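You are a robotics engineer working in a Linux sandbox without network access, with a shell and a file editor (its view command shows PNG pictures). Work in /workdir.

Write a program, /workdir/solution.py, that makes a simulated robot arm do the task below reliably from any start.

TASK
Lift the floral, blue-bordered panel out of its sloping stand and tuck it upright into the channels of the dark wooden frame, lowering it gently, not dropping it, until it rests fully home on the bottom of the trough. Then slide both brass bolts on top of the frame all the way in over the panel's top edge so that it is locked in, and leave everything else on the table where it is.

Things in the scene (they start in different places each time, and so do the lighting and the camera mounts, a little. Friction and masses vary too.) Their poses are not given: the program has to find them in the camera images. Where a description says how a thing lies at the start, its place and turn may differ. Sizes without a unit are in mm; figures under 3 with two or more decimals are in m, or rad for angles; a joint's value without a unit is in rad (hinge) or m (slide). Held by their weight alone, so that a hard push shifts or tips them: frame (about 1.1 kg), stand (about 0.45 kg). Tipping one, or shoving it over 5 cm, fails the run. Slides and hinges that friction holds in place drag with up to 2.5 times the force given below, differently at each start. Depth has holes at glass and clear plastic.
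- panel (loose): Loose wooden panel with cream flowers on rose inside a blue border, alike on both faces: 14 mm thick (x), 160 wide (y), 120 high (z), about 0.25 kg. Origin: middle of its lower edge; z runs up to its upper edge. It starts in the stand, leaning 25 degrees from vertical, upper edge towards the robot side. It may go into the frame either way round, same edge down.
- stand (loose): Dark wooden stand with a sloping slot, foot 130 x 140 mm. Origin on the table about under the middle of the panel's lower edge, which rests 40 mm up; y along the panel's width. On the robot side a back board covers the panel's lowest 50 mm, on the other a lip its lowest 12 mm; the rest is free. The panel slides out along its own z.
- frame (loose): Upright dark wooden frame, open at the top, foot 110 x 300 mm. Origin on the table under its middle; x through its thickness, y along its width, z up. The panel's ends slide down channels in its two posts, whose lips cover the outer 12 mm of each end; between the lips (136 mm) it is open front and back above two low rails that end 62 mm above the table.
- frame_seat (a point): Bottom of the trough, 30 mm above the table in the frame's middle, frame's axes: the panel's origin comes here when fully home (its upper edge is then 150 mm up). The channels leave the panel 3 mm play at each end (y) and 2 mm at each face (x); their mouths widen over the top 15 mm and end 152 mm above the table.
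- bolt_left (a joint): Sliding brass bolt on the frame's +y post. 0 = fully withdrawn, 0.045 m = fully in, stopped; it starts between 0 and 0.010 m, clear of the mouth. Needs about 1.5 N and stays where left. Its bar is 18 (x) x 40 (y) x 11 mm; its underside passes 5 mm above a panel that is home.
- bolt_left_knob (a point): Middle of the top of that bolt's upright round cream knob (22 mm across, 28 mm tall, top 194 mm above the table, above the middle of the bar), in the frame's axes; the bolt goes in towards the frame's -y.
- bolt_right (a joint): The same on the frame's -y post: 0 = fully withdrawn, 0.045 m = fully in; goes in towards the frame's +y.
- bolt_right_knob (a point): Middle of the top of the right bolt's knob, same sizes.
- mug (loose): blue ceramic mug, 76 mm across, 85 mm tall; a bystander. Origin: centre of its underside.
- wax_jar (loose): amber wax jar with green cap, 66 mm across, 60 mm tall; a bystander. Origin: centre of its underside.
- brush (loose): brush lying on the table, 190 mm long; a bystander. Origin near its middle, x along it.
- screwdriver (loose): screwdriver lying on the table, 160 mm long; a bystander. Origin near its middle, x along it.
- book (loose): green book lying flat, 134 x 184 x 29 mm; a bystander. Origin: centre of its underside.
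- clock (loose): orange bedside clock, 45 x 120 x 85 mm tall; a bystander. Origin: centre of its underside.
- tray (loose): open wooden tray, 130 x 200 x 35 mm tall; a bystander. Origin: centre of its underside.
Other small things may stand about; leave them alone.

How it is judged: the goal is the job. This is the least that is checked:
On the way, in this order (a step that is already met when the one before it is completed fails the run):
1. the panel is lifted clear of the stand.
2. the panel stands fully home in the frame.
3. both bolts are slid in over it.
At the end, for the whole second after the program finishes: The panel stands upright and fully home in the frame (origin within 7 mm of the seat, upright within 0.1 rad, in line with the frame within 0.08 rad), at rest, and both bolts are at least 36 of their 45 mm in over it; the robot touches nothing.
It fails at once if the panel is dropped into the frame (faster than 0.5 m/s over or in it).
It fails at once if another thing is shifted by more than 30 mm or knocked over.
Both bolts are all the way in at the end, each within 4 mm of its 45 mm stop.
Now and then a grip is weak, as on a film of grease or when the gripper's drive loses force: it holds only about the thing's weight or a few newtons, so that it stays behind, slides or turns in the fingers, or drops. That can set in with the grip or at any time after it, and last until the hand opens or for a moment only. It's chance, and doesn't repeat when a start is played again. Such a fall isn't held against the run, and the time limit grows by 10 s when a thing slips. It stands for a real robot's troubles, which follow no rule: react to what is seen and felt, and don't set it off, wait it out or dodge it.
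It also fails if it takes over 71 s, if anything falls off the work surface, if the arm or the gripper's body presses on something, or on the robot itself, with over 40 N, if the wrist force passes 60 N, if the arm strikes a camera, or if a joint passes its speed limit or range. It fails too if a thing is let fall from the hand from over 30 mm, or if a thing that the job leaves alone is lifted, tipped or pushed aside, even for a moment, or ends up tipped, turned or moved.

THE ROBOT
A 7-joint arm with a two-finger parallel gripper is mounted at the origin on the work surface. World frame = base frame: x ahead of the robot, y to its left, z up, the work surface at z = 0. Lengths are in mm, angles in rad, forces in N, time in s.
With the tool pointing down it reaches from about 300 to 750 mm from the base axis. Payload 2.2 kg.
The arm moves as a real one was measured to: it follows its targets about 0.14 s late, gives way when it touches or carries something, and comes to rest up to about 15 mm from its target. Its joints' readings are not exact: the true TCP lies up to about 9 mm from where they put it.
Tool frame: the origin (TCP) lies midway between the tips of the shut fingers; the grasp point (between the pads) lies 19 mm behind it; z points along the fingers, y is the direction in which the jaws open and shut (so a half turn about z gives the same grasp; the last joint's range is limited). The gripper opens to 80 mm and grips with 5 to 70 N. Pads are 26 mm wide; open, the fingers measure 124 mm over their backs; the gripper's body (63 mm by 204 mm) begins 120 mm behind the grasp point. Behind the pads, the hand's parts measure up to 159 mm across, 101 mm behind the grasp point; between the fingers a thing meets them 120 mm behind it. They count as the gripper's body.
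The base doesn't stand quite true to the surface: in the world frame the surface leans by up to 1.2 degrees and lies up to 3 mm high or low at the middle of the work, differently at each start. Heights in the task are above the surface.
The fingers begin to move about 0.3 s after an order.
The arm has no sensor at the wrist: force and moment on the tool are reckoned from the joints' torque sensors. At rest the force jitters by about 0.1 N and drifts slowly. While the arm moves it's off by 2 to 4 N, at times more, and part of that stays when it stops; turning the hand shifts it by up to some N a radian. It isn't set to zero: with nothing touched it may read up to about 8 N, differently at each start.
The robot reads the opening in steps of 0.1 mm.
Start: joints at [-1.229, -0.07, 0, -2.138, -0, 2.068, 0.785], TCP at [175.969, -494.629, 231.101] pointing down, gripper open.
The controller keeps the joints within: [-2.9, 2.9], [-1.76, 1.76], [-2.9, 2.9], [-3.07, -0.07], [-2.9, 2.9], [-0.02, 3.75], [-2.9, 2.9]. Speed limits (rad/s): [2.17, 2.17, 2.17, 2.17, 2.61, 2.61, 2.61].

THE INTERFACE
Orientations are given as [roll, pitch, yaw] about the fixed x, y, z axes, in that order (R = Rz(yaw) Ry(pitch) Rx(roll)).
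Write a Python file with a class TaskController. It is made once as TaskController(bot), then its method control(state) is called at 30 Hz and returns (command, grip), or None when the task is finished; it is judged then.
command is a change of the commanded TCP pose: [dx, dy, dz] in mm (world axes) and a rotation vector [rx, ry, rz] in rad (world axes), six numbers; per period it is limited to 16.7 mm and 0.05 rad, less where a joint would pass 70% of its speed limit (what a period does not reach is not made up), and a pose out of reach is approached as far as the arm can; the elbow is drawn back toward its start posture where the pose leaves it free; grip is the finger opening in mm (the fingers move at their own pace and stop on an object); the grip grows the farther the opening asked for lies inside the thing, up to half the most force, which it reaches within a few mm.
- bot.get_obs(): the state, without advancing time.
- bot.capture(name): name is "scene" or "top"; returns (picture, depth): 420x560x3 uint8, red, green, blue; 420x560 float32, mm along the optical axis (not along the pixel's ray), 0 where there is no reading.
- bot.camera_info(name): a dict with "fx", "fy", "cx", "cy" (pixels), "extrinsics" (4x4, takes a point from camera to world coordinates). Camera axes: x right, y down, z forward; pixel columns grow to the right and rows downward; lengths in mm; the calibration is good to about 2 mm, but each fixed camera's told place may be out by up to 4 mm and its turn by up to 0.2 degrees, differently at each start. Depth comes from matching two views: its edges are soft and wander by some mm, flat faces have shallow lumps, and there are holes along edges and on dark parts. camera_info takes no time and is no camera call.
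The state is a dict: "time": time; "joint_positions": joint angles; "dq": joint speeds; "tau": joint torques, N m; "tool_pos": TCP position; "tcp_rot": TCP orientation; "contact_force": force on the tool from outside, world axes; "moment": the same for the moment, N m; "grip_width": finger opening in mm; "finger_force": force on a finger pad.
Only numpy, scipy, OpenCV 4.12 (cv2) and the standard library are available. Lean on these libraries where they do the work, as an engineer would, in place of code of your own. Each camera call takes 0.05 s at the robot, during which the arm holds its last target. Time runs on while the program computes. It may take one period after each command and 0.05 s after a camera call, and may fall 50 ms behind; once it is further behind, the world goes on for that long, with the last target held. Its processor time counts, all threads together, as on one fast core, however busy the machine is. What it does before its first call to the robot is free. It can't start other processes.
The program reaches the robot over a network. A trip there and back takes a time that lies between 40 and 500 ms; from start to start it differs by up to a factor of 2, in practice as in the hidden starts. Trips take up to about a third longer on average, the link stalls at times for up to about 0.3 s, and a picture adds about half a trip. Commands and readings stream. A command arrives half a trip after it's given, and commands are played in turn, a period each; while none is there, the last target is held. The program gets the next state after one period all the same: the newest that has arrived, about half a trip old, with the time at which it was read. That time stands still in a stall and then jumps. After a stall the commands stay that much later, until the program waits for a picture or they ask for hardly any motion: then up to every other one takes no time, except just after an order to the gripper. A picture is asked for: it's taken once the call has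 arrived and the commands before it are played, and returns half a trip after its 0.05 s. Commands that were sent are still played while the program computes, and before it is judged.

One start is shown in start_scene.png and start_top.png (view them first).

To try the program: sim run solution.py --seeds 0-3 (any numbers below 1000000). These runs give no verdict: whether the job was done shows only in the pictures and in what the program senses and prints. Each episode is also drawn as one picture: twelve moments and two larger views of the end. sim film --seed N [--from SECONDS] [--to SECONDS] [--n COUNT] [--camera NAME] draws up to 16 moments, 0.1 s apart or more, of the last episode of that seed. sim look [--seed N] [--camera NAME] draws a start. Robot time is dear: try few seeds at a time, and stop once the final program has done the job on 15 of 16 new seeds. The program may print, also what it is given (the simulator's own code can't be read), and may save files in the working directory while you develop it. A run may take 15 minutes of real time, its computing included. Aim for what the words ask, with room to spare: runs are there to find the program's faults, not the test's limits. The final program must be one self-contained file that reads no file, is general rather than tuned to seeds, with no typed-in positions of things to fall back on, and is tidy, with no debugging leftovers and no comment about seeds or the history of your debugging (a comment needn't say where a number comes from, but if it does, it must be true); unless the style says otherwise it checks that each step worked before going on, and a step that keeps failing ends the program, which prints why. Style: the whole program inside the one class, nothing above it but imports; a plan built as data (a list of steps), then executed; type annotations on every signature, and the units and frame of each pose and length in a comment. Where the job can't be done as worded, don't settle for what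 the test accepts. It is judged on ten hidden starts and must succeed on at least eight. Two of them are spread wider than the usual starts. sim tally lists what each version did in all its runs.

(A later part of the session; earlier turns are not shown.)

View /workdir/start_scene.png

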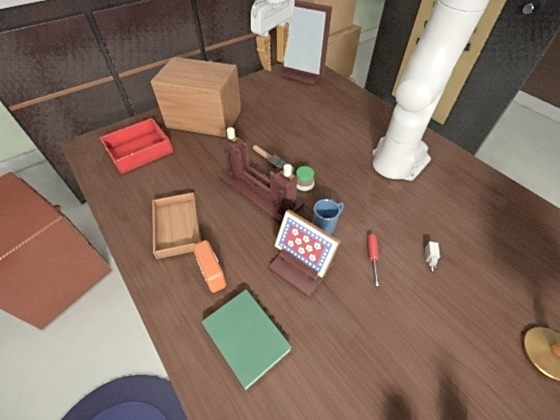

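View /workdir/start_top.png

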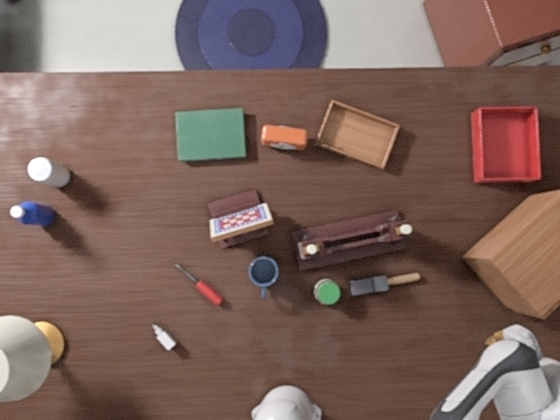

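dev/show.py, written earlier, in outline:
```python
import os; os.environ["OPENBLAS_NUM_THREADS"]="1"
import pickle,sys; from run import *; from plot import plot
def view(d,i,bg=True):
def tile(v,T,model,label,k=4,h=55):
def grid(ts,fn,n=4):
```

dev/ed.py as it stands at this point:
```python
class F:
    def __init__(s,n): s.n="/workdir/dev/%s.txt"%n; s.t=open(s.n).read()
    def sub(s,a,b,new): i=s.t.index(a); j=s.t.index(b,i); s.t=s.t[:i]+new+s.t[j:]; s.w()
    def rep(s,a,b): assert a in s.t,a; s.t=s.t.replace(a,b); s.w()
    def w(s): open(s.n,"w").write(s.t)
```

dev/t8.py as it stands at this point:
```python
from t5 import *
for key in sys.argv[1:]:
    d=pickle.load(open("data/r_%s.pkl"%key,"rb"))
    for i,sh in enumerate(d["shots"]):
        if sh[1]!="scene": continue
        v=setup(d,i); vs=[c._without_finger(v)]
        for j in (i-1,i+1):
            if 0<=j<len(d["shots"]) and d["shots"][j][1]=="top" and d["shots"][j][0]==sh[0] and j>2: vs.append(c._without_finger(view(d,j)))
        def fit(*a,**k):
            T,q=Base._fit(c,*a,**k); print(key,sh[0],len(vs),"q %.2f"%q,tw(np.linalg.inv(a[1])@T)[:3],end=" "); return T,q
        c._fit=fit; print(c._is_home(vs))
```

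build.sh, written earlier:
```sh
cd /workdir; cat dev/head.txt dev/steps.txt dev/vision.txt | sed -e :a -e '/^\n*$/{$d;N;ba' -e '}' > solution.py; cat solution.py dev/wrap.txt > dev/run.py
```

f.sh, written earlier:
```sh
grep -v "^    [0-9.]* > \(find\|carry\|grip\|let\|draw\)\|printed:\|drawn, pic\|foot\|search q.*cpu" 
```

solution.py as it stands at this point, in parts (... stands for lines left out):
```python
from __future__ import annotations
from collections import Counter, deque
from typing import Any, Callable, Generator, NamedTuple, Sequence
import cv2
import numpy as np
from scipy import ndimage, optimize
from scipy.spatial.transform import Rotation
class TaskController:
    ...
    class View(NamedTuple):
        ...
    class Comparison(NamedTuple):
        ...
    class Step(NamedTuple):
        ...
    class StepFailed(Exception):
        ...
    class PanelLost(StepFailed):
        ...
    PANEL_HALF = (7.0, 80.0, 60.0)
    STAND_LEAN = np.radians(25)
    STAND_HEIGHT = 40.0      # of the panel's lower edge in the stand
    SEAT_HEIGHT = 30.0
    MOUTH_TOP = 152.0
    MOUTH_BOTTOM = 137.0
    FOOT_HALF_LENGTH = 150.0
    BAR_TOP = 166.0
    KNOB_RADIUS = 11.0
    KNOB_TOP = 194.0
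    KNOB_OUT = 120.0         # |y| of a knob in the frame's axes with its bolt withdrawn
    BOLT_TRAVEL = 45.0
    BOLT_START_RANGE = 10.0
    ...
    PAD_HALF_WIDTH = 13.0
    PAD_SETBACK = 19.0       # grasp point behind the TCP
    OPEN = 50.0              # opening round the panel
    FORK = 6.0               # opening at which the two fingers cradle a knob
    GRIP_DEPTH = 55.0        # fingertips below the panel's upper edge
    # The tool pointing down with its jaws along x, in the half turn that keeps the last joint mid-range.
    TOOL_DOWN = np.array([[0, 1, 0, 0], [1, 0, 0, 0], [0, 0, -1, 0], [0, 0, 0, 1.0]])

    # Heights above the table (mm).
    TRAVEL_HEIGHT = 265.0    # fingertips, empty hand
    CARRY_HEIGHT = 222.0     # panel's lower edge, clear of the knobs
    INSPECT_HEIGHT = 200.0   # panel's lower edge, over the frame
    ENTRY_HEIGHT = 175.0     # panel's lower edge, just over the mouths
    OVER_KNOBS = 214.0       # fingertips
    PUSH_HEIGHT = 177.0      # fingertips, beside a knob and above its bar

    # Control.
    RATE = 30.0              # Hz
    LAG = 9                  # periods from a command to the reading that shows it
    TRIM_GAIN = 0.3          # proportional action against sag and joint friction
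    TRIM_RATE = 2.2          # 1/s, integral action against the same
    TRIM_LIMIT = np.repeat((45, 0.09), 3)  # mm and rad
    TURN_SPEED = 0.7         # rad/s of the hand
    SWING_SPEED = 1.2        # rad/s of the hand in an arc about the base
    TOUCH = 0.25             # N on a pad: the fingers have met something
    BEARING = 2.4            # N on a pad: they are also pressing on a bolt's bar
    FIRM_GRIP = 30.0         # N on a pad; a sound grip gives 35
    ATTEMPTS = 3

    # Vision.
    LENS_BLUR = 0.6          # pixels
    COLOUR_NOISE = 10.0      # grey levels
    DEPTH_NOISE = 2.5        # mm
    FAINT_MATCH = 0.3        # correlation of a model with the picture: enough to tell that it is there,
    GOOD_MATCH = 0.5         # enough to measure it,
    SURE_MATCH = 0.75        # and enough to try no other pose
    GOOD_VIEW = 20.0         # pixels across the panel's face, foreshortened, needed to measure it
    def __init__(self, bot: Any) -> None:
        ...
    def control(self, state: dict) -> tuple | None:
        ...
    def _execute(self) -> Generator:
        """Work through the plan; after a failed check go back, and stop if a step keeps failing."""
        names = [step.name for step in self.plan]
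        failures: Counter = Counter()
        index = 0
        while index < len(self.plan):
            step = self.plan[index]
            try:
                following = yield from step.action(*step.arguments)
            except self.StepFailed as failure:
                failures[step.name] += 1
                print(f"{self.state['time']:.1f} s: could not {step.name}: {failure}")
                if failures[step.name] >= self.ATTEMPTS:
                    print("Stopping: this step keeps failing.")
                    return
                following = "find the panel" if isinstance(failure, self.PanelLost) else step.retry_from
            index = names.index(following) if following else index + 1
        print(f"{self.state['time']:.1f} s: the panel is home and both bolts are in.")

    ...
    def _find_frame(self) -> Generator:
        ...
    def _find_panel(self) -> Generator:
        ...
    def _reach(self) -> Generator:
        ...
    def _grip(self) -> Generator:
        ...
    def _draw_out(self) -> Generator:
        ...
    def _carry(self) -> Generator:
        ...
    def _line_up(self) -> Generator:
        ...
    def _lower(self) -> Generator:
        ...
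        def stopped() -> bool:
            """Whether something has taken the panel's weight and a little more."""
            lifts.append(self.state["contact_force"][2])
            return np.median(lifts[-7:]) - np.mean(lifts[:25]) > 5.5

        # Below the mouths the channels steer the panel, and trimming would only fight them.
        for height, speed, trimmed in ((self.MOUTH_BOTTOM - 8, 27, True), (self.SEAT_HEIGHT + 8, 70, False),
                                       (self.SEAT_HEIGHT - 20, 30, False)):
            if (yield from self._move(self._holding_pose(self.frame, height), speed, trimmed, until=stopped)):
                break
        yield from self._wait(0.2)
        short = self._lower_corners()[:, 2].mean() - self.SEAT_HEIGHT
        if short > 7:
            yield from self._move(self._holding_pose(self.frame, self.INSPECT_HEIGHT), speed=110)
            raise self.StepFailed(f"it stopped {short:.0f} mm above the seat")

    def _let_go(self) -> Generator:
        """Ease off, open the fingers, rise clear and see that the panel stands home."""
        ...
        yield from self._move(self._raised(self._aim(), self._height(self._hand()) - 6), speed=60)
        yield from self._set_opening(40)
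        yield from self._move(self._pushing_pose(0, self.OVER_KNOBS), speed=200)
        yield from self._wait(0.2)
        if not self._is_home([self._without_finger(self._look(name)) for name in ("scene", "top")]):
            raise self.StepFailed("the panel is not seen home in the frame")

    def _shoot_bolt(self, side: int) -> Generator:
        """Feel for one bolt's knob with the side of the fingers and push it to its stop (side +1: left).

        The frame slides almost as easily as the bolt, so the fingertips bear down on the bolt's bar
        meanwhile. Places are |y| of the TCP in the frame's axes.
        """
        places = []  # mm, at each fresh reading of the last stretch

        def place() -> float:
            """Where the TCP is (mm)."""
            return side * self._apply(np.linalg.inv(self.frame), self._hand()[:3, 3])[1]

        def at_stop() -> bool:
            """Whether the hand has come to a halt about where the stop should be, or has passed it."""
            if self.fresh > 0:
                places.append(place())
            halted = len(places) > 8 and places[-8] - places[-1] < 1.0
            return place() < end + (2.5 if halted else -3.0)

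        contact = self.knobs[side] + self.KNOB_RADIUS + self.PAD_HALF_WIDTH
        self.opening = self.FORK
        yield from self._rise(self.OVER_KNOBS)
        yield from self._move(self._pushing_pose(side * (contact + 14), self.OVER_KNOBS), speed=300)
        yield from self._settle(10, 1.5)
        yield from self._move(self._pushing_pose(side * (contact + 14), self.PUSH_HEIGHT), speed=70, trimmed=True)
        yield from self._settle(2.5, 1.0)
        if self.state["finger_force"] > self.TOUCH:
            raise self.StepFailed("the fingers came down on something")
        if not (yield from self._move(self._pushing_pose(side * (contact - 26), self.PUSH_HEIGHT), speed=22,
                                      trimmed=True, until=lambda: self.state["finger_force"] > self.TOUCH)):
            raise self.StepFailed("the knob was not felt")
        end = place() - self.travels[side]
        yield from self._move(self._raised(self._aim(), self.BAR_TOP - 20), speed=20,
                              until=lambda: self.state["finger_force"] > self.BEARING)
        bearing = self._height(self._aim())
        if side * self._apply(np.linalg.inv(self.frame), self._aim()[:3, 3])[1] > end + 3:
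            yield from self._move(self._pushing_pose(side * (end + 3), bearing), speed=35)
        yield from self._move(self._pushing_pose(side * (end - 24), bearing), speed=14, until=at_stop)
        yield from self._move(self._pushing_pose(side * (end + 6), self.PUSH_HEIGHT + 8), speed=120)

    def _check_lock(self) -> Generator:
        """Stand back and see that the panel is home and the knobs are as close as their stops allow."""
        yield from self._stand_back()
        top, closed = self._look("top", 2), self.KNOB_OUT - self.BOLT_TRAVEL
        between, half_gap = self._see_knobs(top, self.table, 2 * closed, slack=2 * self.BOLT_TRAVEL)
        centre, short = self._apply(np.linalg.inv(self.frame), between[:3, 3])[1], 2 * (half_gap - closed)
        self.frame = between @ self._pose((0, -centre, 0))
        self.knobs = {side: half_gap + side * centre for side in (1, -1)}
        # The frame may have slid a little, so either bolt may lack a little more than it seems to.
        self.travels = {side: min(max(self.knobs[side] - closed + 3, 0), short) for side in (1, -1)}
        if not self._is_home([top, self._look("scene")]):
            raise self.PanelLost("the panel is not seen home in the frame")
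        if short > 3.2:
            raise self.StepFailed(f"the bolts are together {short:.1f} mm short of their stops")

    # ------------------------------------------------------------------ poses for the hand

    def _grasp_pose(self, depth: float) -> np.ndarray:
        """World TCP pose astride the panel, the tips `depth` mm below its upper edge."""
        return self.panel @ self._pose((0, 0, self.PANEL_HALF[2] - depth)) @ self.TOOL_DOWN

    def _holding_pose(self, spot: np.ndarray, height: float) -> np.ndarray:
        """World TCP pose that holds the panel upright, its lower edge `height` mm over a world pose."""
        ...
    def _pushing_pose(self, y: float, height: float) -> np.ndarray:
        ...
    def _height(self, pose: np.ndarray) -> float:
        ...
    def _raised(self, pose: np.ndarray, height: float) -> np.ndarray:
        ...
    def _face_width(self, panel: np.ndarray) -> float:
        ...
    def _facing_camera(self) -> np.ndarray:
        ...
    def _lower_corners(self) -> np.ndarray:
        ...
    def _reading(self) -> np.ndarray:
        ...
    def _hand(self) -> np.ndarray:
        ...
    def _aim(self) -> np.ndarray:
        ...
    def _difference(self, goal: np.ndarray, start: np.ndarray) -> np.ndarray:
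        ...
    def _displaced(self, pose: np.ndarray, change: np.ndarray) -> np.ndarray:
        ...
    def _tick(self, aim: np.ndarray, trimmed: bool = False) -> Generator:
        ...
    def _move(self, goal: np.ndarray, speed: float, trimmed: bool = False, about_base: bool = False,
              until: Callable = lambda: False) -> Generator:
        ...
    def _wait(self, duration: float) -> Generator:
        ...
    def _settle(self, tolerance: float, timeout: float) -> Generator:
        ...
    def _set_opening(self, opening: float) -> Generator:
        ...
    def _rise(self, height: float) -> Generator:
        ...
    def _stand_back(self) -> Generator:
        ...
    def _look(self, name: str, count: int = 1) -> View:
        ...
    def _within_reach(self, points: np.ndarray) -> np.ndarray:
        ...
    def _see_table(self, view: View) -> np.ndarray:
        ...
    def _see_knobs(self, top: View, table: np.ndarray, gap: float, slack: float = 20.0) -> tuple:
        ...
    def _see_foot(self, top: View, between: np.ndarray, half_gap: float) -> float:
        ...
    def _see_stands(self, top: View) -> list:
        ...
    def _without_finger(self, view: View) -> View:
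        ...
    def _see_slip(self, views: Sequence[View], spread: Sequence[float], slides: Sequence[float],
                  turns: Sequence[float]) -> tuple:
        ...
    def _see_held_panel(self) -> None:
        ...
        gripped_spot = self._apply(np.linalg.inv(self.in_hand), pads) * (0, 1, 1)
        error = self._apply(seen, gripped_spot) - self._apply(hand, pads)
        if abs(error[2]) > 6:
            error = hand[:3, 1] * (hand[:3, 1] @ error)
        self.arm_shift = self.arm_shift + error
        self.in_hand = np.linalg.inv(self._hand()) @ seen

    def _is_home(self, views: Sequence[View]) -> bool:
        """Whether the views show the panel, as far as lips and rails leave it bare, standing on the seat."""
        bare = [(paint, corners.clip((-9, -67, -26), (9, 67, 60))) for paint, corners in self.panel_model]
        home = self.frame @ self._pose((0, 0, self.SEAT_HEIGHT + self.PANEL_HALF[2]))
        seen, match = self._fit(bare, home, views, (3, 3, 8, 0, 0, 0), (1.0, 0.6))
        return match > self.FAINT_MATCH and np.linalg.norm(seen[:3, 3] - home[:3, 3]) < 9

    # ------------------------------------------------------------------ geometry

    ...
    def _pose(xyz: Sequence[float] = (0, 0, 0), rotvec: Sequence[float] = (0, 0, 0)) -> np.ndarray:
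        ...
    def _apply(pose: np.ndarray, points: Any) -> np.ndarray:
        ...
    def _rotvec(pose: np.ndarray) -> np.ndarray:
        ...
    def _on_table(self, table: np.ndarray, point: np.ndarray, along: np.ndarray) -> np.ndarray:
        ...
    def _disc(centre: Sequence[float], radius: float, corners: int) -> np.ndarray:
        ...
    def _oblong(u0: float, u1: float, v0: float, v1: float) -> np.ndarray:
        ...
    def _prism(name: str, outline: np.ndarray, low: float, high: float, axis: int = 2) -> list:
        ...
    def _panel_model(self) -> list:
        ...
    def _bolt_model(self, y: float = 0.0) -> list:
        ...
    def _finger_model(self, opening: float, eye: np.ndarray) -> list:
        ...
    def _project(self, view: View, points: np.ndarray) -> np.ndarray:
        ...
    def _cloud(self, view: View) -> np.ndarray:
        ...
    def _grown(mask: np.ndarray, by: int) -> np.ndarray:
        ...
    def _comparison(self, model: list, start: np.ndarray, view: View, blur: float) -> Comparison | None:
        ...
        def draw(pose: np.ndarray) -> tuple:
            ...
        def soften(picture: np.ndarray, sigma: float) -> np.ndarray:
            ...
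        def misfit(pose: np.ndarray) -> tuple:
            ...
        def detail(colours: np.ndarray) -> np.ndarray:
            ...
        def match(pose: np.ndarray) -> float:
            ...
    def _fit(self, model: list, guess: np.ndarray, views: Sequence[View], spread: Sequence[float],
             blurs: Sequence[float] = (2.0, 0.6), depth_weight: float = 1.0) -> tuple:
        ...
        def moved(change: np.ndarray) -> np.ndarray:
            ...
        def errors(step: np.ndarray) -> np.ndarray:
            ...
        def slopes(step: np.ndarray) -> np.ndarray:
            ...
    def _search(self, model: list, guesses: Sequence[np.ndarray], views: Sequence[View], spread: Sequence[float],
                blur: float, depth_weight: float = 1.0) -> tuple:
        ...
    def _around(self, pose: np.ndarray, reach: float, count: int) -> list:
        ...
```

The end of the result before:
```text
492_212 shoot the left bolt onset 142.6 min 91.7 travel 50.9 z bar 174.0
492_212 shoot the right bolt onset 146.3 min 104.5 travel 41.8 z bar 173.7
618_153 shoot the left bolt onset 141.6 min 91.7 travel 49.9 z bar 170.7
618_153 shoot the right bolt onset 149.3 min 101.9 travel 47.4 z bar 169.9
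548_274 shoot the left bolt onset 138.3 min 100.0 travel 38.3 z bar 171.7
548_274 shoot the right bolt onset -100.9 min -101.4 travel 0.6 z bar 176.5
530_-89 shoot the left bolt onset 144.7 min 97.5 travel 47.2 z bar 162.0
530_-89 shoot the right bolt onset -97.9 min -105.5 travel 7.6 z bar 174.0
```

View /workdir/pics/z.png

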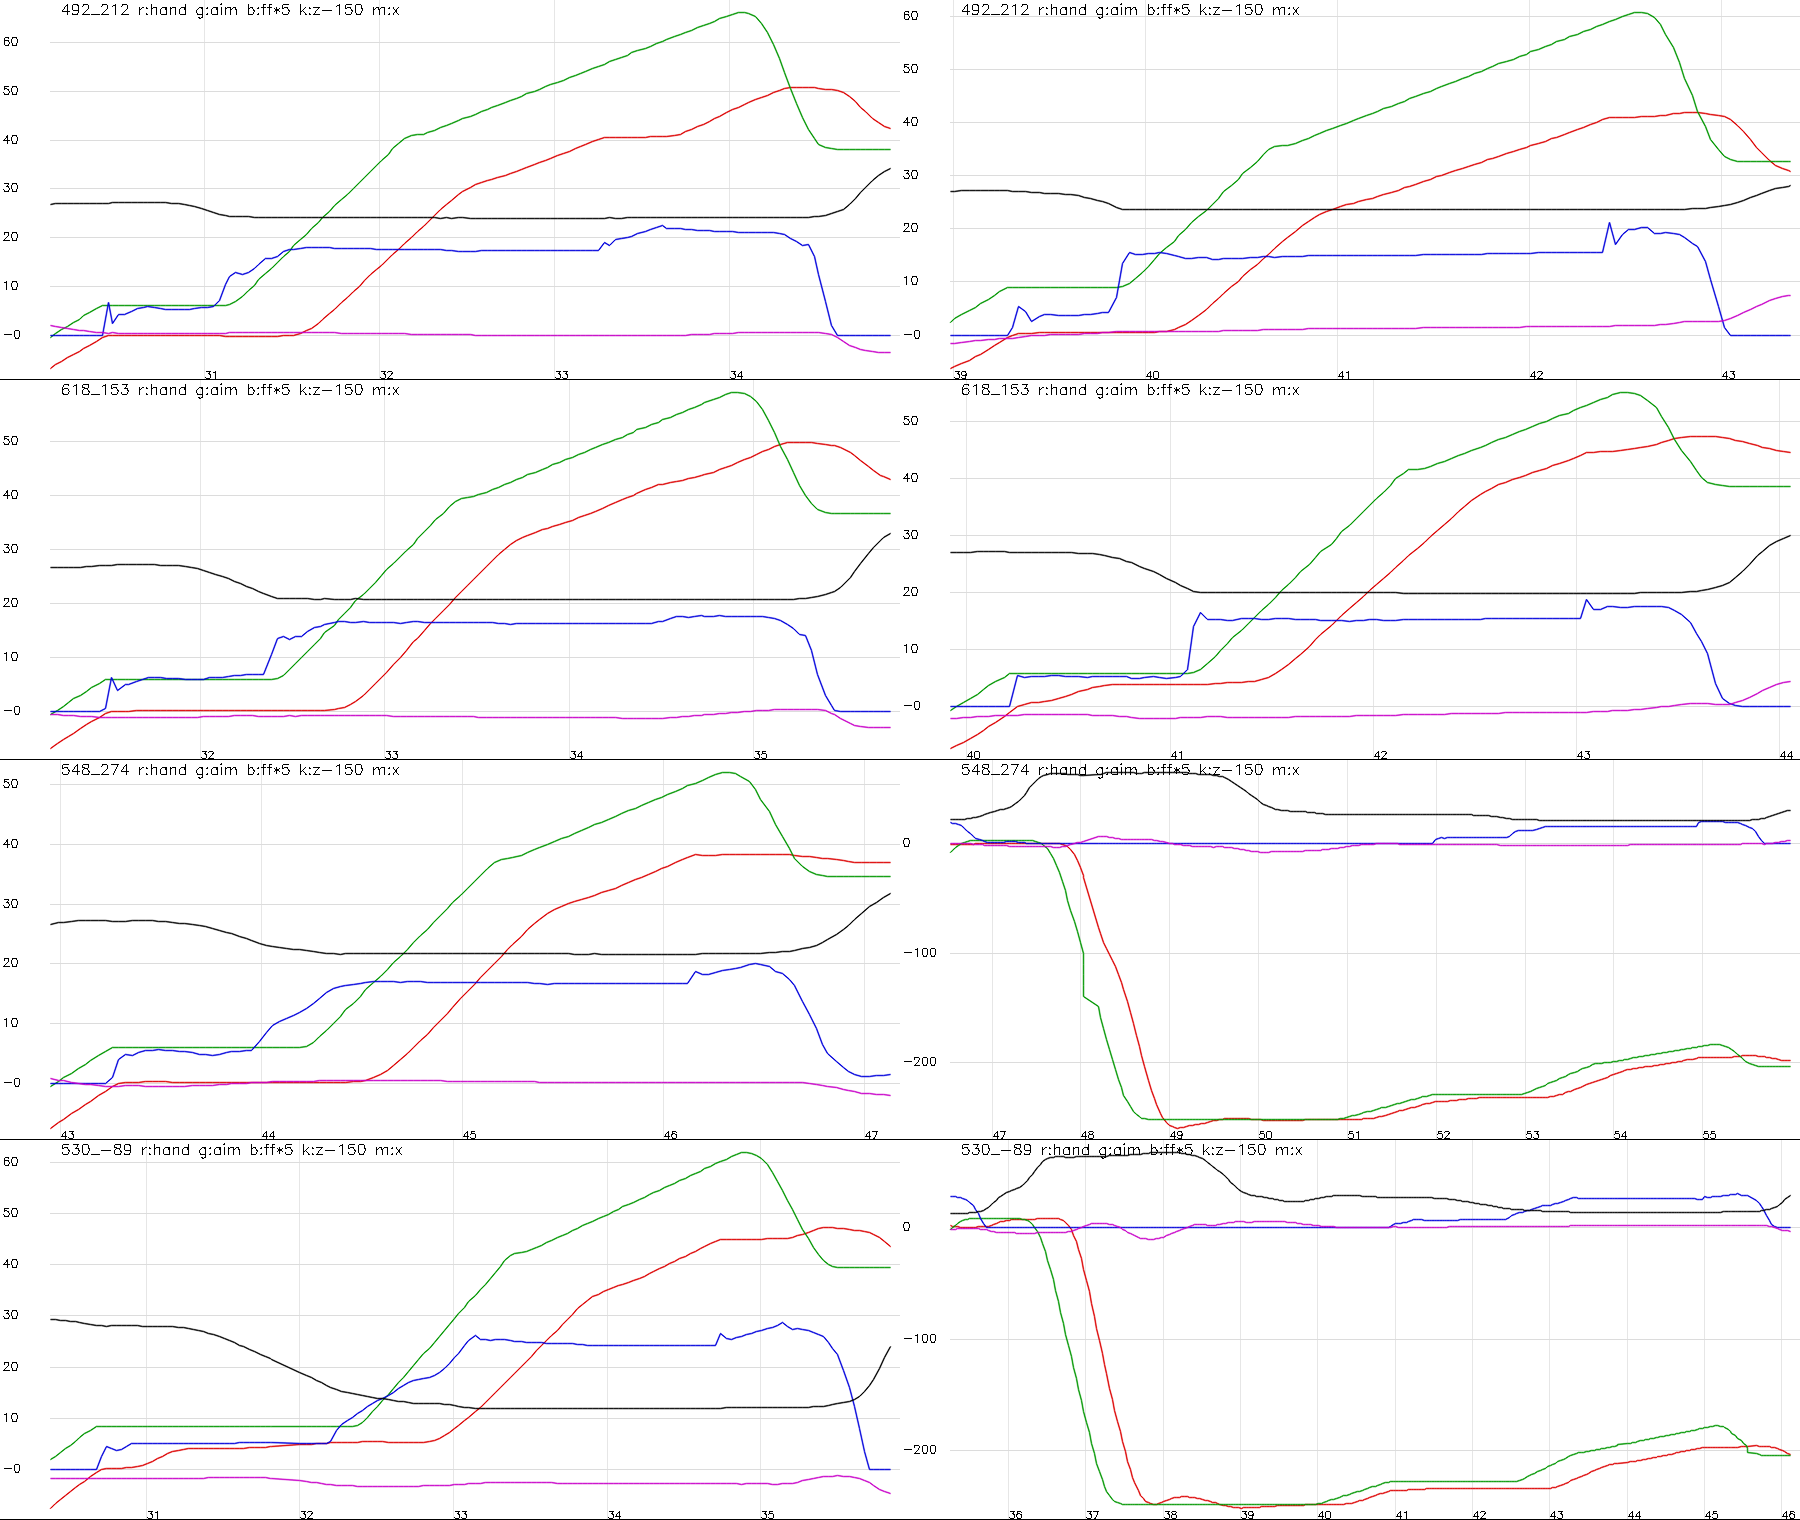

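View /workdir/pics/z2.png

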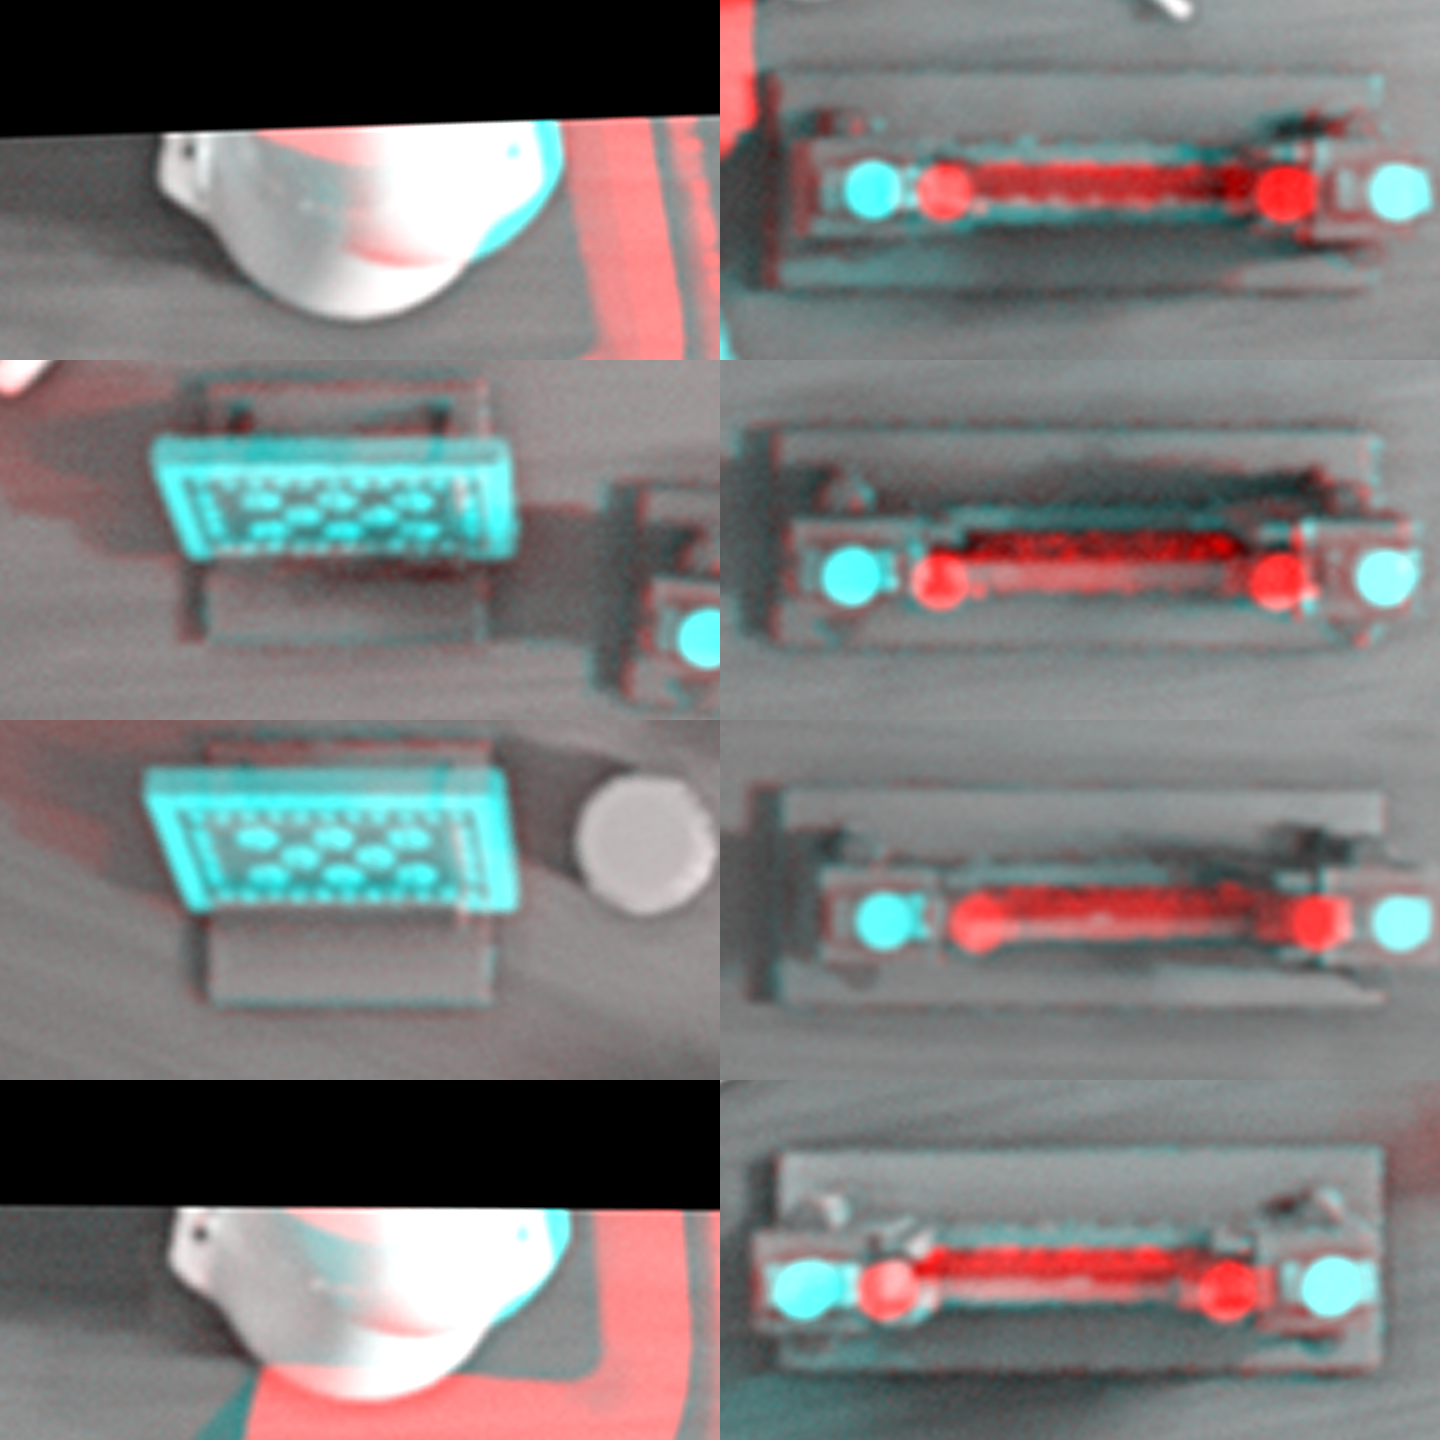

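```bash
cd /workdir; cat > dev/t10.py <<'E'
from show import *
import glob
for fn in sorted(glob.glob("data/r_*.pkl"),key=os.path.getmtime)[-9:]:
    d=pickle.load(open(fn,"rb")); Fi=np.linalg.inv(d["frame"]); tr=[]; cp=[]
    for nm,sd in (("shoot the left bolt",1),("shoot the right bolt",-1)):
        idx=[i for i,l in enumerate(d["log"]) if l[1]==nm]; idx=[i for k,i in enumerate(idx) if i-idx[0]==k]
        if not idx: continue
        L=[d["log"][i] for i in idx[40:]]; ff=np.array([l[0]["finger_force"] for l in L]); y=np.array([sd*(Fi@l[3])[1,3] for l in L]); F=np.array([Fi[:3,:3]@l[0]["contact_force"] for l in L])
        if ff.max()<1: continue
        i0=np.argmax(ff>.25); k=[i for i in range(i0+30,len(L)) if y[i0]-y[i]>28 and ff[i]-np.median(ff[i-12:i-3])>.15]
        if k: tr.append(y[i0]-y[k[0]]); cp.append(F[k[0]-35:k[0]].mean(0)-F[max(i0-35,0):i0].mean(0)); cp[-1]=np.r_[cp[-1],ff[k[0]-10]]
    L=[l for l in d["log"] if l[1]=="lower the panel"]; F=np.array([Fi[:3,:3]@l[0]["contact_force"] for l in L]); seat=F[-4:].mean(0)-F[-70:-35].mean(0)
    fs=[f for f in d["fits"] if f[0]=="find the frame"]; G=max(fs[-3:],key=lambda f:f[6])[5]
    sc=view(d,1); P=c._apply(np.linalg.inv(G),c._cloud(sc)); k=(abs(P[...,0])<12)&(P[...,2]>35)&(P[...,2]<130)&(abs(P[...,1]-139)<12)
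    eye=c._apply(np.linalg.inv(G),sc.pose[:3,3])
    print(fn[7:-4],"travel",np.array(tr),"true d %.1f"%((tr[1]-tr[0])/2 if len(tr)>1 else np.nan),"foot %.1f"%(np.linalg.inv(G)@d["frame"])[1,3],"outer n=%d %.1f eye_y %.0f"%(k.sum(),np.median(P[k][:,1]),eye[1]),"| dF seat",seat,"bolts",*cp)
E
python3 dev/t10.py
```

```text
568_-47 travel [36.7 35.5] true d -0.6 foot -0.5 outer n=145 138.5 eye_y 511 | dF seat [-3.1  0.3  7.8] bolts [-1.6  0.7  6.3  3.1] [-1.3 -2.6  7.5  4.1]
491_213 travel [] true d nan foot -2.8 outer n=47 143.0 eye_y 213 | dF seat [-2.3  0.7  7.2] bolts
615_-223 travel [43.6 36.9] true d -3.3 foot -3.8 outer n=135 137.8 eye_y 590 | dF seat [-3.   2.3  8.9] bolts [-0.1  2.7  5.1  2.8] [-0.5 -1.9  5.1  3.1]
489_-76 travel [43.1 38.3] true d -2.4 foot -2.8 outer n=125 139.1 eye_y 527 | dF seat [-1.8  1.7 10. ] bolts [-1.1  1.9  7.6  4.9] [-2.  -1.8 10.6  5.5]
618_153 travel [42.4 44.5] true d 1.0 foot 1.0 outer n=96 141.7 eye_y 298 | dF seat [-1.6 -0.2  7.1] bolts [-0.9  2.3  4.8  3.3] [ 0.4 -2.7  4.7  3.1]
631_169 travel [37.  35.6] true d -0.7 foot 0.3 outer n=51 138.6 eye_y 223 | dF seat [-3.6 -1.   8.5] bolts [-1.4  1.7  4.4  3.2] [-5.6 -2.3  9.   5.4]
548_274 travel [38.2 39.9] true d 0.8 foot -1.2 outer n=12 141.8 eye_y 123 | dF seat [-3.2 -1.7  8.5] bolts [-1.2  3.5  5.3  3.4] [-0.9 -1.8  6.   3.2]
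492_212 travel [40.6 40.9] true d 0.2 foot -2.8 outer n=47 143.0 eye_y 213 | dF seat [-1.8 -0.2  6.7] bolts [-0.4  2.7  4.7  3.5] [-2.6 -3.7  4.1  3.1]
530_-89 travel [44.9 38.5] true d -3.2 foot -4.3 outer n=143 135.7 eye_y 545 | dF seat [-1.5 -1.6  6.3] bolts [-3.2  1.8 10.   4.8] [-1.7 -3.9  9.   5. ]
```

```bash
cd /workdir/dev; python3 - <<'E'
from ed import F
s=F("steps")
s.sub("    def _shoot_bolt","    # ------------------------------------------------------------------ poses for",'''    def _shoot_bolt(self, side: int) -> Generator:
        """Feel for one bolt's knob with the side of the fingers and push it to its stop (side +1: left).

        The frame can slide as easily as the bolt, so the fingertips bear down on the bolt's bar
        meanwhile. Places are |y| in the frame's axes, in mm.
        """
        places, forces = [], []  # of the TCP and on the pads, at each fresh reading during the push

        def place(pose: np.ndarray) -> float:
            """Place of a world pose."""
            return side * self._apply(np.linalg.inv(self.frame), pose[:3, 3])[1]

        def at_stop() -> bool:
            """Whether the force has stepped up or the hand halted about where the stop is, or it is well past."""
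            if self.fresh > 0:
                places.append(place(self._hand()))
                forces.append(self.state["finger_force"])
            felt = len(places) > 12 and (min(forces[-2:]) > max(forces[-12:-4]) + 0.15 or np.ptp(places[-8:]) < 0.7)
            return place(self._hand()) < end + (4.5 if felt else -4.0)

        contact = self.knobs[side] + self.KNOB_RADIUS + self.PAD_HALF_WIDTH
        self.opening = self.FORK
        yield from self._rise(self.OVER_KNOBS)
        yield from self._move(self._pushing_pose(side * (contact + 14), self.OVER_KNOBS), speed=300)
        yield from self._settle(10, 1.5)
        yield from self._move(self._pushing_pose(side * (contact + 14), self.PUSH_HEIGHT), speed=70, trimmed=True)
        yield from self._settle(3, 1.0)
        if self.state["finger_force"] > self.TOUCH:
            raise self.StepFailed("the fingers came down on something")
        if not (yield from self._move(self._pushing_pose(side * (contact - 26), self.PUSH_HEIGHT), speed=22,
                                      trimmed=True, until=lambda: self.state["finger_force"] > self.TOUCH)):
            raise self.StepFailed("the knob was not felt")
        end = place(self._hand()) - self.travels[side]
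        yield from self._move(self._raised(self._aim(), self.BAR_TOP - 22), speed=28,
                              until=lambda: self.state["finger_force"] > self.BEARING)
        # Pressed down, the arm also strays outwards; aiming a little inwards keeps the load upright.
        yield from self._move(self._pose(self.frame[:3, :3] @ (-4, 0, -8)) @ self._aim(), speed=50)
        for goal, speed in ((end + 2, 35), (end - 28, 14)):
            ahead = max(place(self._aim()) - goal, 0) * -side * self.frame[:3, 1]
            yield from self._move(self._pose(ahead) @ self._aim(), speed, until=at_stop)
        yield from self._move(self._pushing_pose(side * (end + 8), self.PUSH_HEIGHT + 5), speed=140)

    def _check_lock(self) -> Generator:
        """Stand back and see that the knobs are as close as their stops allow, with the panel under them."""
        yield from self._stand_back()
        top, closed = self._look("top", 2), self.KNOB_OUT - self.BOLT_TRAVEL
        between, half_gap = self._see_knobs(top, self.table, 2 * closed + self.BOLT_TRAVEL, self.BOLT_TRAVEL + 15)
        centre, short = self._apply(np.linalg.inv(self.frame), between[:3, 3])[1], 2 * (half_gap - closed)
        if short > 3.2:
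            self.frame = between @ self._pose((0, -centre, 0))
            self.knobs = {side: half_gap + side * centre for side in (1, -1)}
            self.travels = {side: np.clip(self.knobs[side] - closed, 0, short) for side in (1, -1)}
            raise self.StepFailed(f"the bolts are together {short:.1f} mm short of their stops")
        self.frame, self.knobs, self.travels = between, {1: closed, -1: closed}, {1: 0, -1: 0}
        if not self._is_home([top, self._look("scene")]):
            raise self.StepFailed("the panel is not seen under the bolts")

''')
s.rep('''            raise self.StepFailed(f"it stopped {short:.0f} mm above the seat")
''','''            raise self.StepFailed(f"it stopped {short:.0f} mm above the seat")
        if short > -5 and self.state["finger_force"] > self.FIRM_GRIP:
            self.arm_shift = self.arm_shift - short * self.table[:3, 2]  # the seat's height is known exactly
''')
s.sub("    def _is_home","        home =",'''    def _is_home(self, views: Sequence[View]) -> bool:
        """Whether the views show the panel, as far as rails and bolts leave it bare, standing on the seat."""
        bare = [(paint, corners.clip((-9, -52, -26), (9, 52, 60))) for paint, corners in self.panel_model]
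''')
s.sub("        return match > self.FAINT_MATCH and","\n","        return match > self.FAINT_MATCH and np.all(np.abs(self._apply(np.linalg.inv(home), seen[:3, 3])) < (7, 15, 7))")
h=F("head")
h.rep("PUSH_HEIGHT = 177.0","PUSH_HEIGHT = 180.0"); h.rep("CARRY_HEIGHT = 222.0     # panel's lower edge, clear of the knobs","CARRY_HEIGHT = 238.0     # panel's lower edge, clear of the knobs even if it slides")
h.rep("    ATTEMPTS = 3\n","    ATTEMPTS = 3\n    LAST_RETRY = 56.0        # s, after which there is no time to go over the bolts again\n    SLIP_ALLOWANCE = 10.0    # s more for the job after a slip\n")
h.rep('''                    return
                following =''','''                    return
                slipped = failures["grip the panel"] + failures["draw the panel out"] > 0
                if step is self.plan[-1] and self.state["time"] > self.LAST_RETRY + slipped * self.SLIP_ALLOWANCE:
                    print("Stopping: there is no time for another attempt.")
                    return
                following =''')
E
cd ..; sh dev/build.sh; python3 dev/t8.py 492_212 530_-89 618_153 615_-223 568_-47 527_-291 489_-76 > /tmp/o; grep "let go\|check" /tmp/o; echo; grep -v "let go\|check" /tmp/o | grep True;  sim run dev/run.py --seeds 12-15 2>&1 | sh dev/f.sh
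```

```text
492_212 let go 2 q 0.77 [-0.4  0.3  0.2] True
492_212 check the lock 2 q 0.73 [ 0.4 -9.1 -0.2] True
492_212 check the lock 2 q 0.73 [ 0.4 -9.4 -0.2] True
530_-89 let go 2 q 0.68 [-3.6 -3.1 -0.4] True
530_-89 check the lock 2 q 0.80 [-2.6 -8.  -1.6] True
618_153 let go 2 q 0.52 [-1.2  5.6 -0.4] True
618_153 check the lock 2 q 0.65 [ 0.7 -7.5 -3.4] True
615_-223 let go 2 q 0.79 [-0.1 -3.6 -0.5] True
615_-223 check the lock 2 q 0.66 [-1.1 -8.9 -4.4] True
568_-47 let go 2 q 0.66 [-1.3 -0.6  0.2] True
568_-47 check the lock 2 q 0.62 [-1.4 -8.  -3.7] True
527_-291 let go 2 q 0.66 [ 0.8 -1.1  1.6] True
527_-291 check the lock 2 q 0.65 [ -2.2 -20.6  -4. ] False
489_-76 let go 2 q 0.79 [0.9 0.3 1.5] True
489_-76 check the lock 2 q 0.77 [ 2.5 -6.6 -5.3] True

492_212 find the panel 2 q 0.78 [ 0.5 -9.9 -0.3] True
492_212 find the panel 3 q 0.60 [0.1 0.1 0.1] True
492_212 find the panel 3 q 0.62 [ 0.1 -0.2  0.3] True
492_212 find the panel 2 q 0.77 [ 0.6 -9.   0.6] True
530_-89 find the panel 3 q 0.76 [-2.5 -7.5 -0.9] True
530_-89 find the panel 3 q 0.78 [-2.5 -8.5 -2.3] True
530_-89 find the panel 2 q 0.79 [-2.6 -8.  -1.6] True
seed 12: ran (49.1 s, 1.89 s of it while the program computed)
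  peaks (forces smoothed over 0.04 s; joint_speed as a share of its limit): {'wrist_N': 13.31, 'joint_speed': 0.51}
         knobs half gap 116.1 [518.9 289.8   0.6  -0.3  -0.9  -8.2]
         fit panel q 0.88 [ 2.   1.9  0.   0.  -0.   1.8] cpu 0.13 view 7
    1.7 > reach for the panel
         fit fin q 0.59 [ 1.9 -5.6  2.6  0.   0.  -0. ] cpu 0.09 
         fit panel q 0.93 [ 1.8 -0.2 -0.3  0.   0.   0. ] cpu 0.14 view 26
    16.4 > line the panel up
         fit panel q 0.89 [0.1 1.6 0.8 0.4 0.8 0.2] cpu 0.22 view 27
         corners [ -0.1  84.3 201.7   0.6 -75.7 201.3] shift [-4.3  4.1 -4.1] inhand [-0.3  0.1 -3.1  0.5  0.8  0.1]
         fit panel q 0.91 [ 0.4 -0.1  0.2 -0.2 -0.3 -0.1] cpu 0.14 view 27
         corners [  2.   80.2 174.9   1.8 -79.8 175.6] shift [-4.1  4.1 -3.9] inhand [-0.2  0.  -3.1  0.3  0.5  0.1]
    19.4 > lower the panel
         lowered [  1.5  80.1  30.1   1.4 -79.9  29.9]
         fit panel q 0.91 [ 2.  -0.6  1.  -0.  -0.  -0. ] cpu 0.07 view 19
    26.7 > shoot the left bolt
    35.5 > shoot the right bolt
    44.6 > check the lock
         knobs half gap 74.4 [-0.6 -3.2  0.  -0.   0.   0.3]
         fit panel q 0.87 [ 1.9  1.4  1.2 -0.   0.   0. ] cpu 0.07 view 19
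    47.7 s: the panel is home and both bolts are in.
    saved 516_284
seed 13: ran (48.17 s, 1.74 s of it while the program computed)
  peaks (forces smoothed over 0.04 s; joint_speed as a share of its limit): {'wrist_N': 12.88, 'joint_speed': 0.53}
         knobs half gap 113.8 [553.8 182.1   2.4   0.2   0.5  -5.8]
         fit panel q 0.89 [-0.2  2.   0.  -0.  -0.  -0.3] cpu 0.08 view -1
    1.7 > reach for the panel
         fit fin q 0.43 [ 1.3 -6.  -3.4 -0.  -0.   0. ] cpu 0.09 
         fit panel q 0.87 [ 2.6  0.6 -0.   0.  -0.  -0. ] cpu 0.09 view 15
    15.0 > line the panel up
         fit panel q 0.88 [1.5 1.5 2.3 0.  1.5 0.3] cpu 0.20 view 24
         corners [  5.   82.8 207.3   6.7 -77.2 207.7] shift [-3.8  5.9  2.8] inhand [-0.6 -0.3 -4.1  0.   1.4  0.3]
         fit panel q 0.86 [-0.4 -1.  -1.2  0.1  0.   0.1] cpu 0.14 view 24
         corners [ -1.6  79.5 176.3  -1.5 -80.5 175.4] shift [-4.4  4.9  1.6] inhand [-0.6 -0.2 -4.1  0.2  1.4  0.4]
    18.0 > lower the panel
         lowered [  1.6  79.8  30.    1.3 -80.2  30. ]
         fit panel q 0.85 [ 2.3 -0.3 -0.1  0.   0.   0. ] cpu 0.05 view 17
    25.5 > shoot the left bolt
    34.5 > shoot the right bolt
    43.7 > check the lock
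         knobs half gap 75.8 [ 1.2  2.5 -0.   0.  -0.   0.4]
         fit panel q 0.86 [ 2.1 -2.8 -0.4 -0.  -0.   0. ] cpu 0.06 view 17
    46.7 s: the panel is home and both bolts are in.
    saved 550_181
seed 14: ran (48.93 s, 1.98 s of it while the program computed)
  peaks (forces smoothed over 0.04 s; joint_speed as a share of its limit): {'wrist_N': 11.91, 'joint_speed': 0.51}
         knobs half gap 113.3 [586.6 230.9   3.8  -0.6  -0.4   9.3]
         fit panel q 0.90 [-3.5 -3.2 -0.  -0.   0.  -0.8] cpu 0.17 view 17
    1.9 > reach for the panel
         fit fin q 0.62 [ 6.2 -2.3 -0.4  0.   0.   0. ] cpu 0.12 
         fit panel q 0.92 [ 3.4 -0.3  1.   0.  -0.  -0. ] cpu 0.18 view 33
    17.1 > line the panel up
         fit panel q 0.87 [ 0.1  0.2  3.7 -0.4  1.2  0.9] cpu 0.17 view 28
         corners [  1.   79.8 204.1   3.4 -80.1 206.1] shift [-3.3  6.1  3. ] inhand [-0.6  2.1 -5.1  0.   1.2  0.9]
         fit panel q 0.89 [-0.  -0.6 -0.1  0.1 -0.1 -0.1] cpu 0.15 view 28
         corners [  0.2  78.4 175.4  -0.8 -81.6 175.8] shift [-3.3  5.5  2.9] inhand [-0.5  2.1 -5.1  0.1  1.1  0.8]
    20.1 > lower the panel
         lowered [  1.9  81.1  30.3   2.5 -78.9  29.7]
         fit panel q 0.90 [ 1.3  0.4 -0.6 -0.   0.   0. ] cpu 0.05 view 19
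    27.6 > shoot the left bolt
    35.9 > shoot the right bolt
    44.2 > check the lock
         knobs half gap 74.3 [ 0.1 -0.5  0.  -0.   0.  -0. ]
         fit panel q 0.87 [ 1.1  0.7 -0.7  0.  -0.  -0. ] cpu 0.07 view 19
    47.5 s: the panel is home and both bolts are in.
    saved 589_234
seed 15: ran (47.78 s, 1.54 s of it while the program computed)
  peaks (forces smoothed over 0.04 s; joint_speed as a share of its limit): {'wrist_N': 11.19, 'joint_speed': 0.53}
         knobs half gap 115.1 [635.2 -49.1  -2.    1.    0.  -11.2]
         fit panel q 0.92 [-0.9 -2.1  0.  -0.   0.   0.7] cpu 0.23 view 10
    1.6 > reach for the panel
         fit fin q 0.59 [-0.3 -9.   1.3 -0.   0.   0. ] cpu 0.08 
         fit panel q 0.92 [ 1.8  0.1 -0.   0.   0.   0. ] cpu 0.22 view 33
    16.1 > line the panel up
         fit panel q 0.86 [5.1 3.3 2.3 1.1 0.6 0. ] cpu 0.18 view 20
         corners [-23.   80.1 209.9  34.7 -69.1 206.7] shift [-2.6  6.  -2.6] inhand [-0.2 -1.7 -4.9  0.6  0.5  0.1]
    19.1 > lower the panel
         lowered [  1.   79.2  29.9   0.7 -80.8  30.1]
         fit panel q 0.66 [ 0.2 -2.8  1.8 -0.   0.   0. ] cpu 0.04 view 5
    26.3 > shoot the left bolt
    34.1 > shoot the right bolt
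    43.1 > check the lock
         knobs half gap 74.5 [ 0.5  0.3 -0.  -0.   0.   0.3]
         fit panel q 0.72 [-0.3 -7.4 -2.6 -0.  -0.  -0. ] cpu 0.06 view 5
    46.3 s: the panel is home and both bolts are in.
    saved 636_-48
4 run
```

```bash
cd /workdir; cat > dev/t11.py <<'E'
from show import *
import glob
ims=[]
for key in ("518_216","527_-291","615_-223","516_284"):
    d=pickle.load(open("data/r_%s.pkl"%key,"rb")); v=view(d,2); P=c._apply(np.linalg.inv(d["frame"]),c._cloud(v)); H=np.nan_to_num(P[...,2])
    a=v.colour.astype(np.uint8)[...,::-1].copy(); a[(H>112)&(H<175)]=(0,255,0); a[(H>=175)&(H<210)]=(255,0,0); a[H>=210]=(0,0,255); a[~c._within_reach(np.nan_to_num(c._cloud(v)))]//=2; ims.append(a)
    print([ (np.round(f[4][:2,3]),round(f[6],2)) for f in d["fits"] if f[0]=="find the panel"], np.percentile(H[230:280,510:550],50))
grid(ims,"pics/z.png",2)
for fn in sorted(glob.glob("data/r_*.pkl"),key=os.path.getmtime)[-9:]:
    d=pickle.load(open(fn,"rb")); q=np.array([l[0]["joint_positions"] for l in d["log"]]); print(fn,d["panel"][:2,3],np.round(q.min(0),2).tolist(),np.round(q.max(0),2).tolist())
E
python3 dev/t11.py
```

View /workdir/pics/z.png

```text
[(array([ 583., -220.]), np.float64(0.83)), (array([ 522., -547.]), np.float64(0.75)), (array([ 383., -578.]), np.float64(0.45))] 200.96386650301068
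[(array([544., 149.]), np.float64(0.9))] 201.52386673566917
[(array([559., 172.]), np.float64(0.83))] 197.6154918799614
[(array([589., -37.]), np.float64(0.88))] 195.66772954847178
data/r_618_153.pkl [ 532.1 -130.1] [-1.23, -0.61, -0.14, -2.74, -0.06, 1.87, -1.48] [0.43, 0.56, 0.23, -1.35, 0.6, 3.07, 0.79]
data/r_631_169.pkl [679.8 -83.4] [-1.23, -0.66, -0.11, -2.59, -0.05, 1.77, -1.16] [0.44, 0.52, 0.32, -1.41, 0.18, 2.9, 0.79]
data/r_548_274.pkl [ 504.1 -177.2] [-1.23, -0.67, -0.27, -2.6, -0.04, 1.86, -2.3] [0.62, 0.47, 0.38, -1.48, 0.81, 2.71, 0.79]
data/r_492_212.pkl [-26.   -1.6] [-1.23, -0.64, -0.2, -2.63, -0.02, 1.91, -1.71] [0.56, 0.28, 0.26, -1.79, 0.73, 2.98, 0.79]
data/r_530_-89.pkl [-24.9  -1.3] [-1.23, -0.7, -0.3, -2.67, -0.07, 1.9, -1.04] [0.53, 0.16, 0.37, -1.93, 0.16, 3.05, 0.79]
data/r_636_-48.pkl [474.6  99.5] [-1.23, -0.7, -0.22, -2.85, -0.83, 1.82, -1.08] [0.27, 0.42, 0.44, -1.58, 0.07, 2.93, 0.79]
data/r_589_234.pkl [ 466.6 -159.4] [-1.23, -0.64, -0.34, -2.82, -0.08, 1.83, -2.14] [0.57, 0.45, 0.37, -1.53, 0.88, 2.91, 0.79]
data/r_516_284.pkl [564.4 -30. ] [-1.23, -0.65, -0.16, -2.71, -0.54, 1.88, -0.71] [0.67, 0.5, 0.27, -1.46, 0.0, 3.07, 0.79]
data/r_550_181.pkl [ 532.2 -125.1] [-1.23, -0.64, -0.17, -2.7, -0.7, 1.85, -0.74] [0.48, 0.38, 0.28, -1.62, 0.02, 2.96, 0.79]
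```

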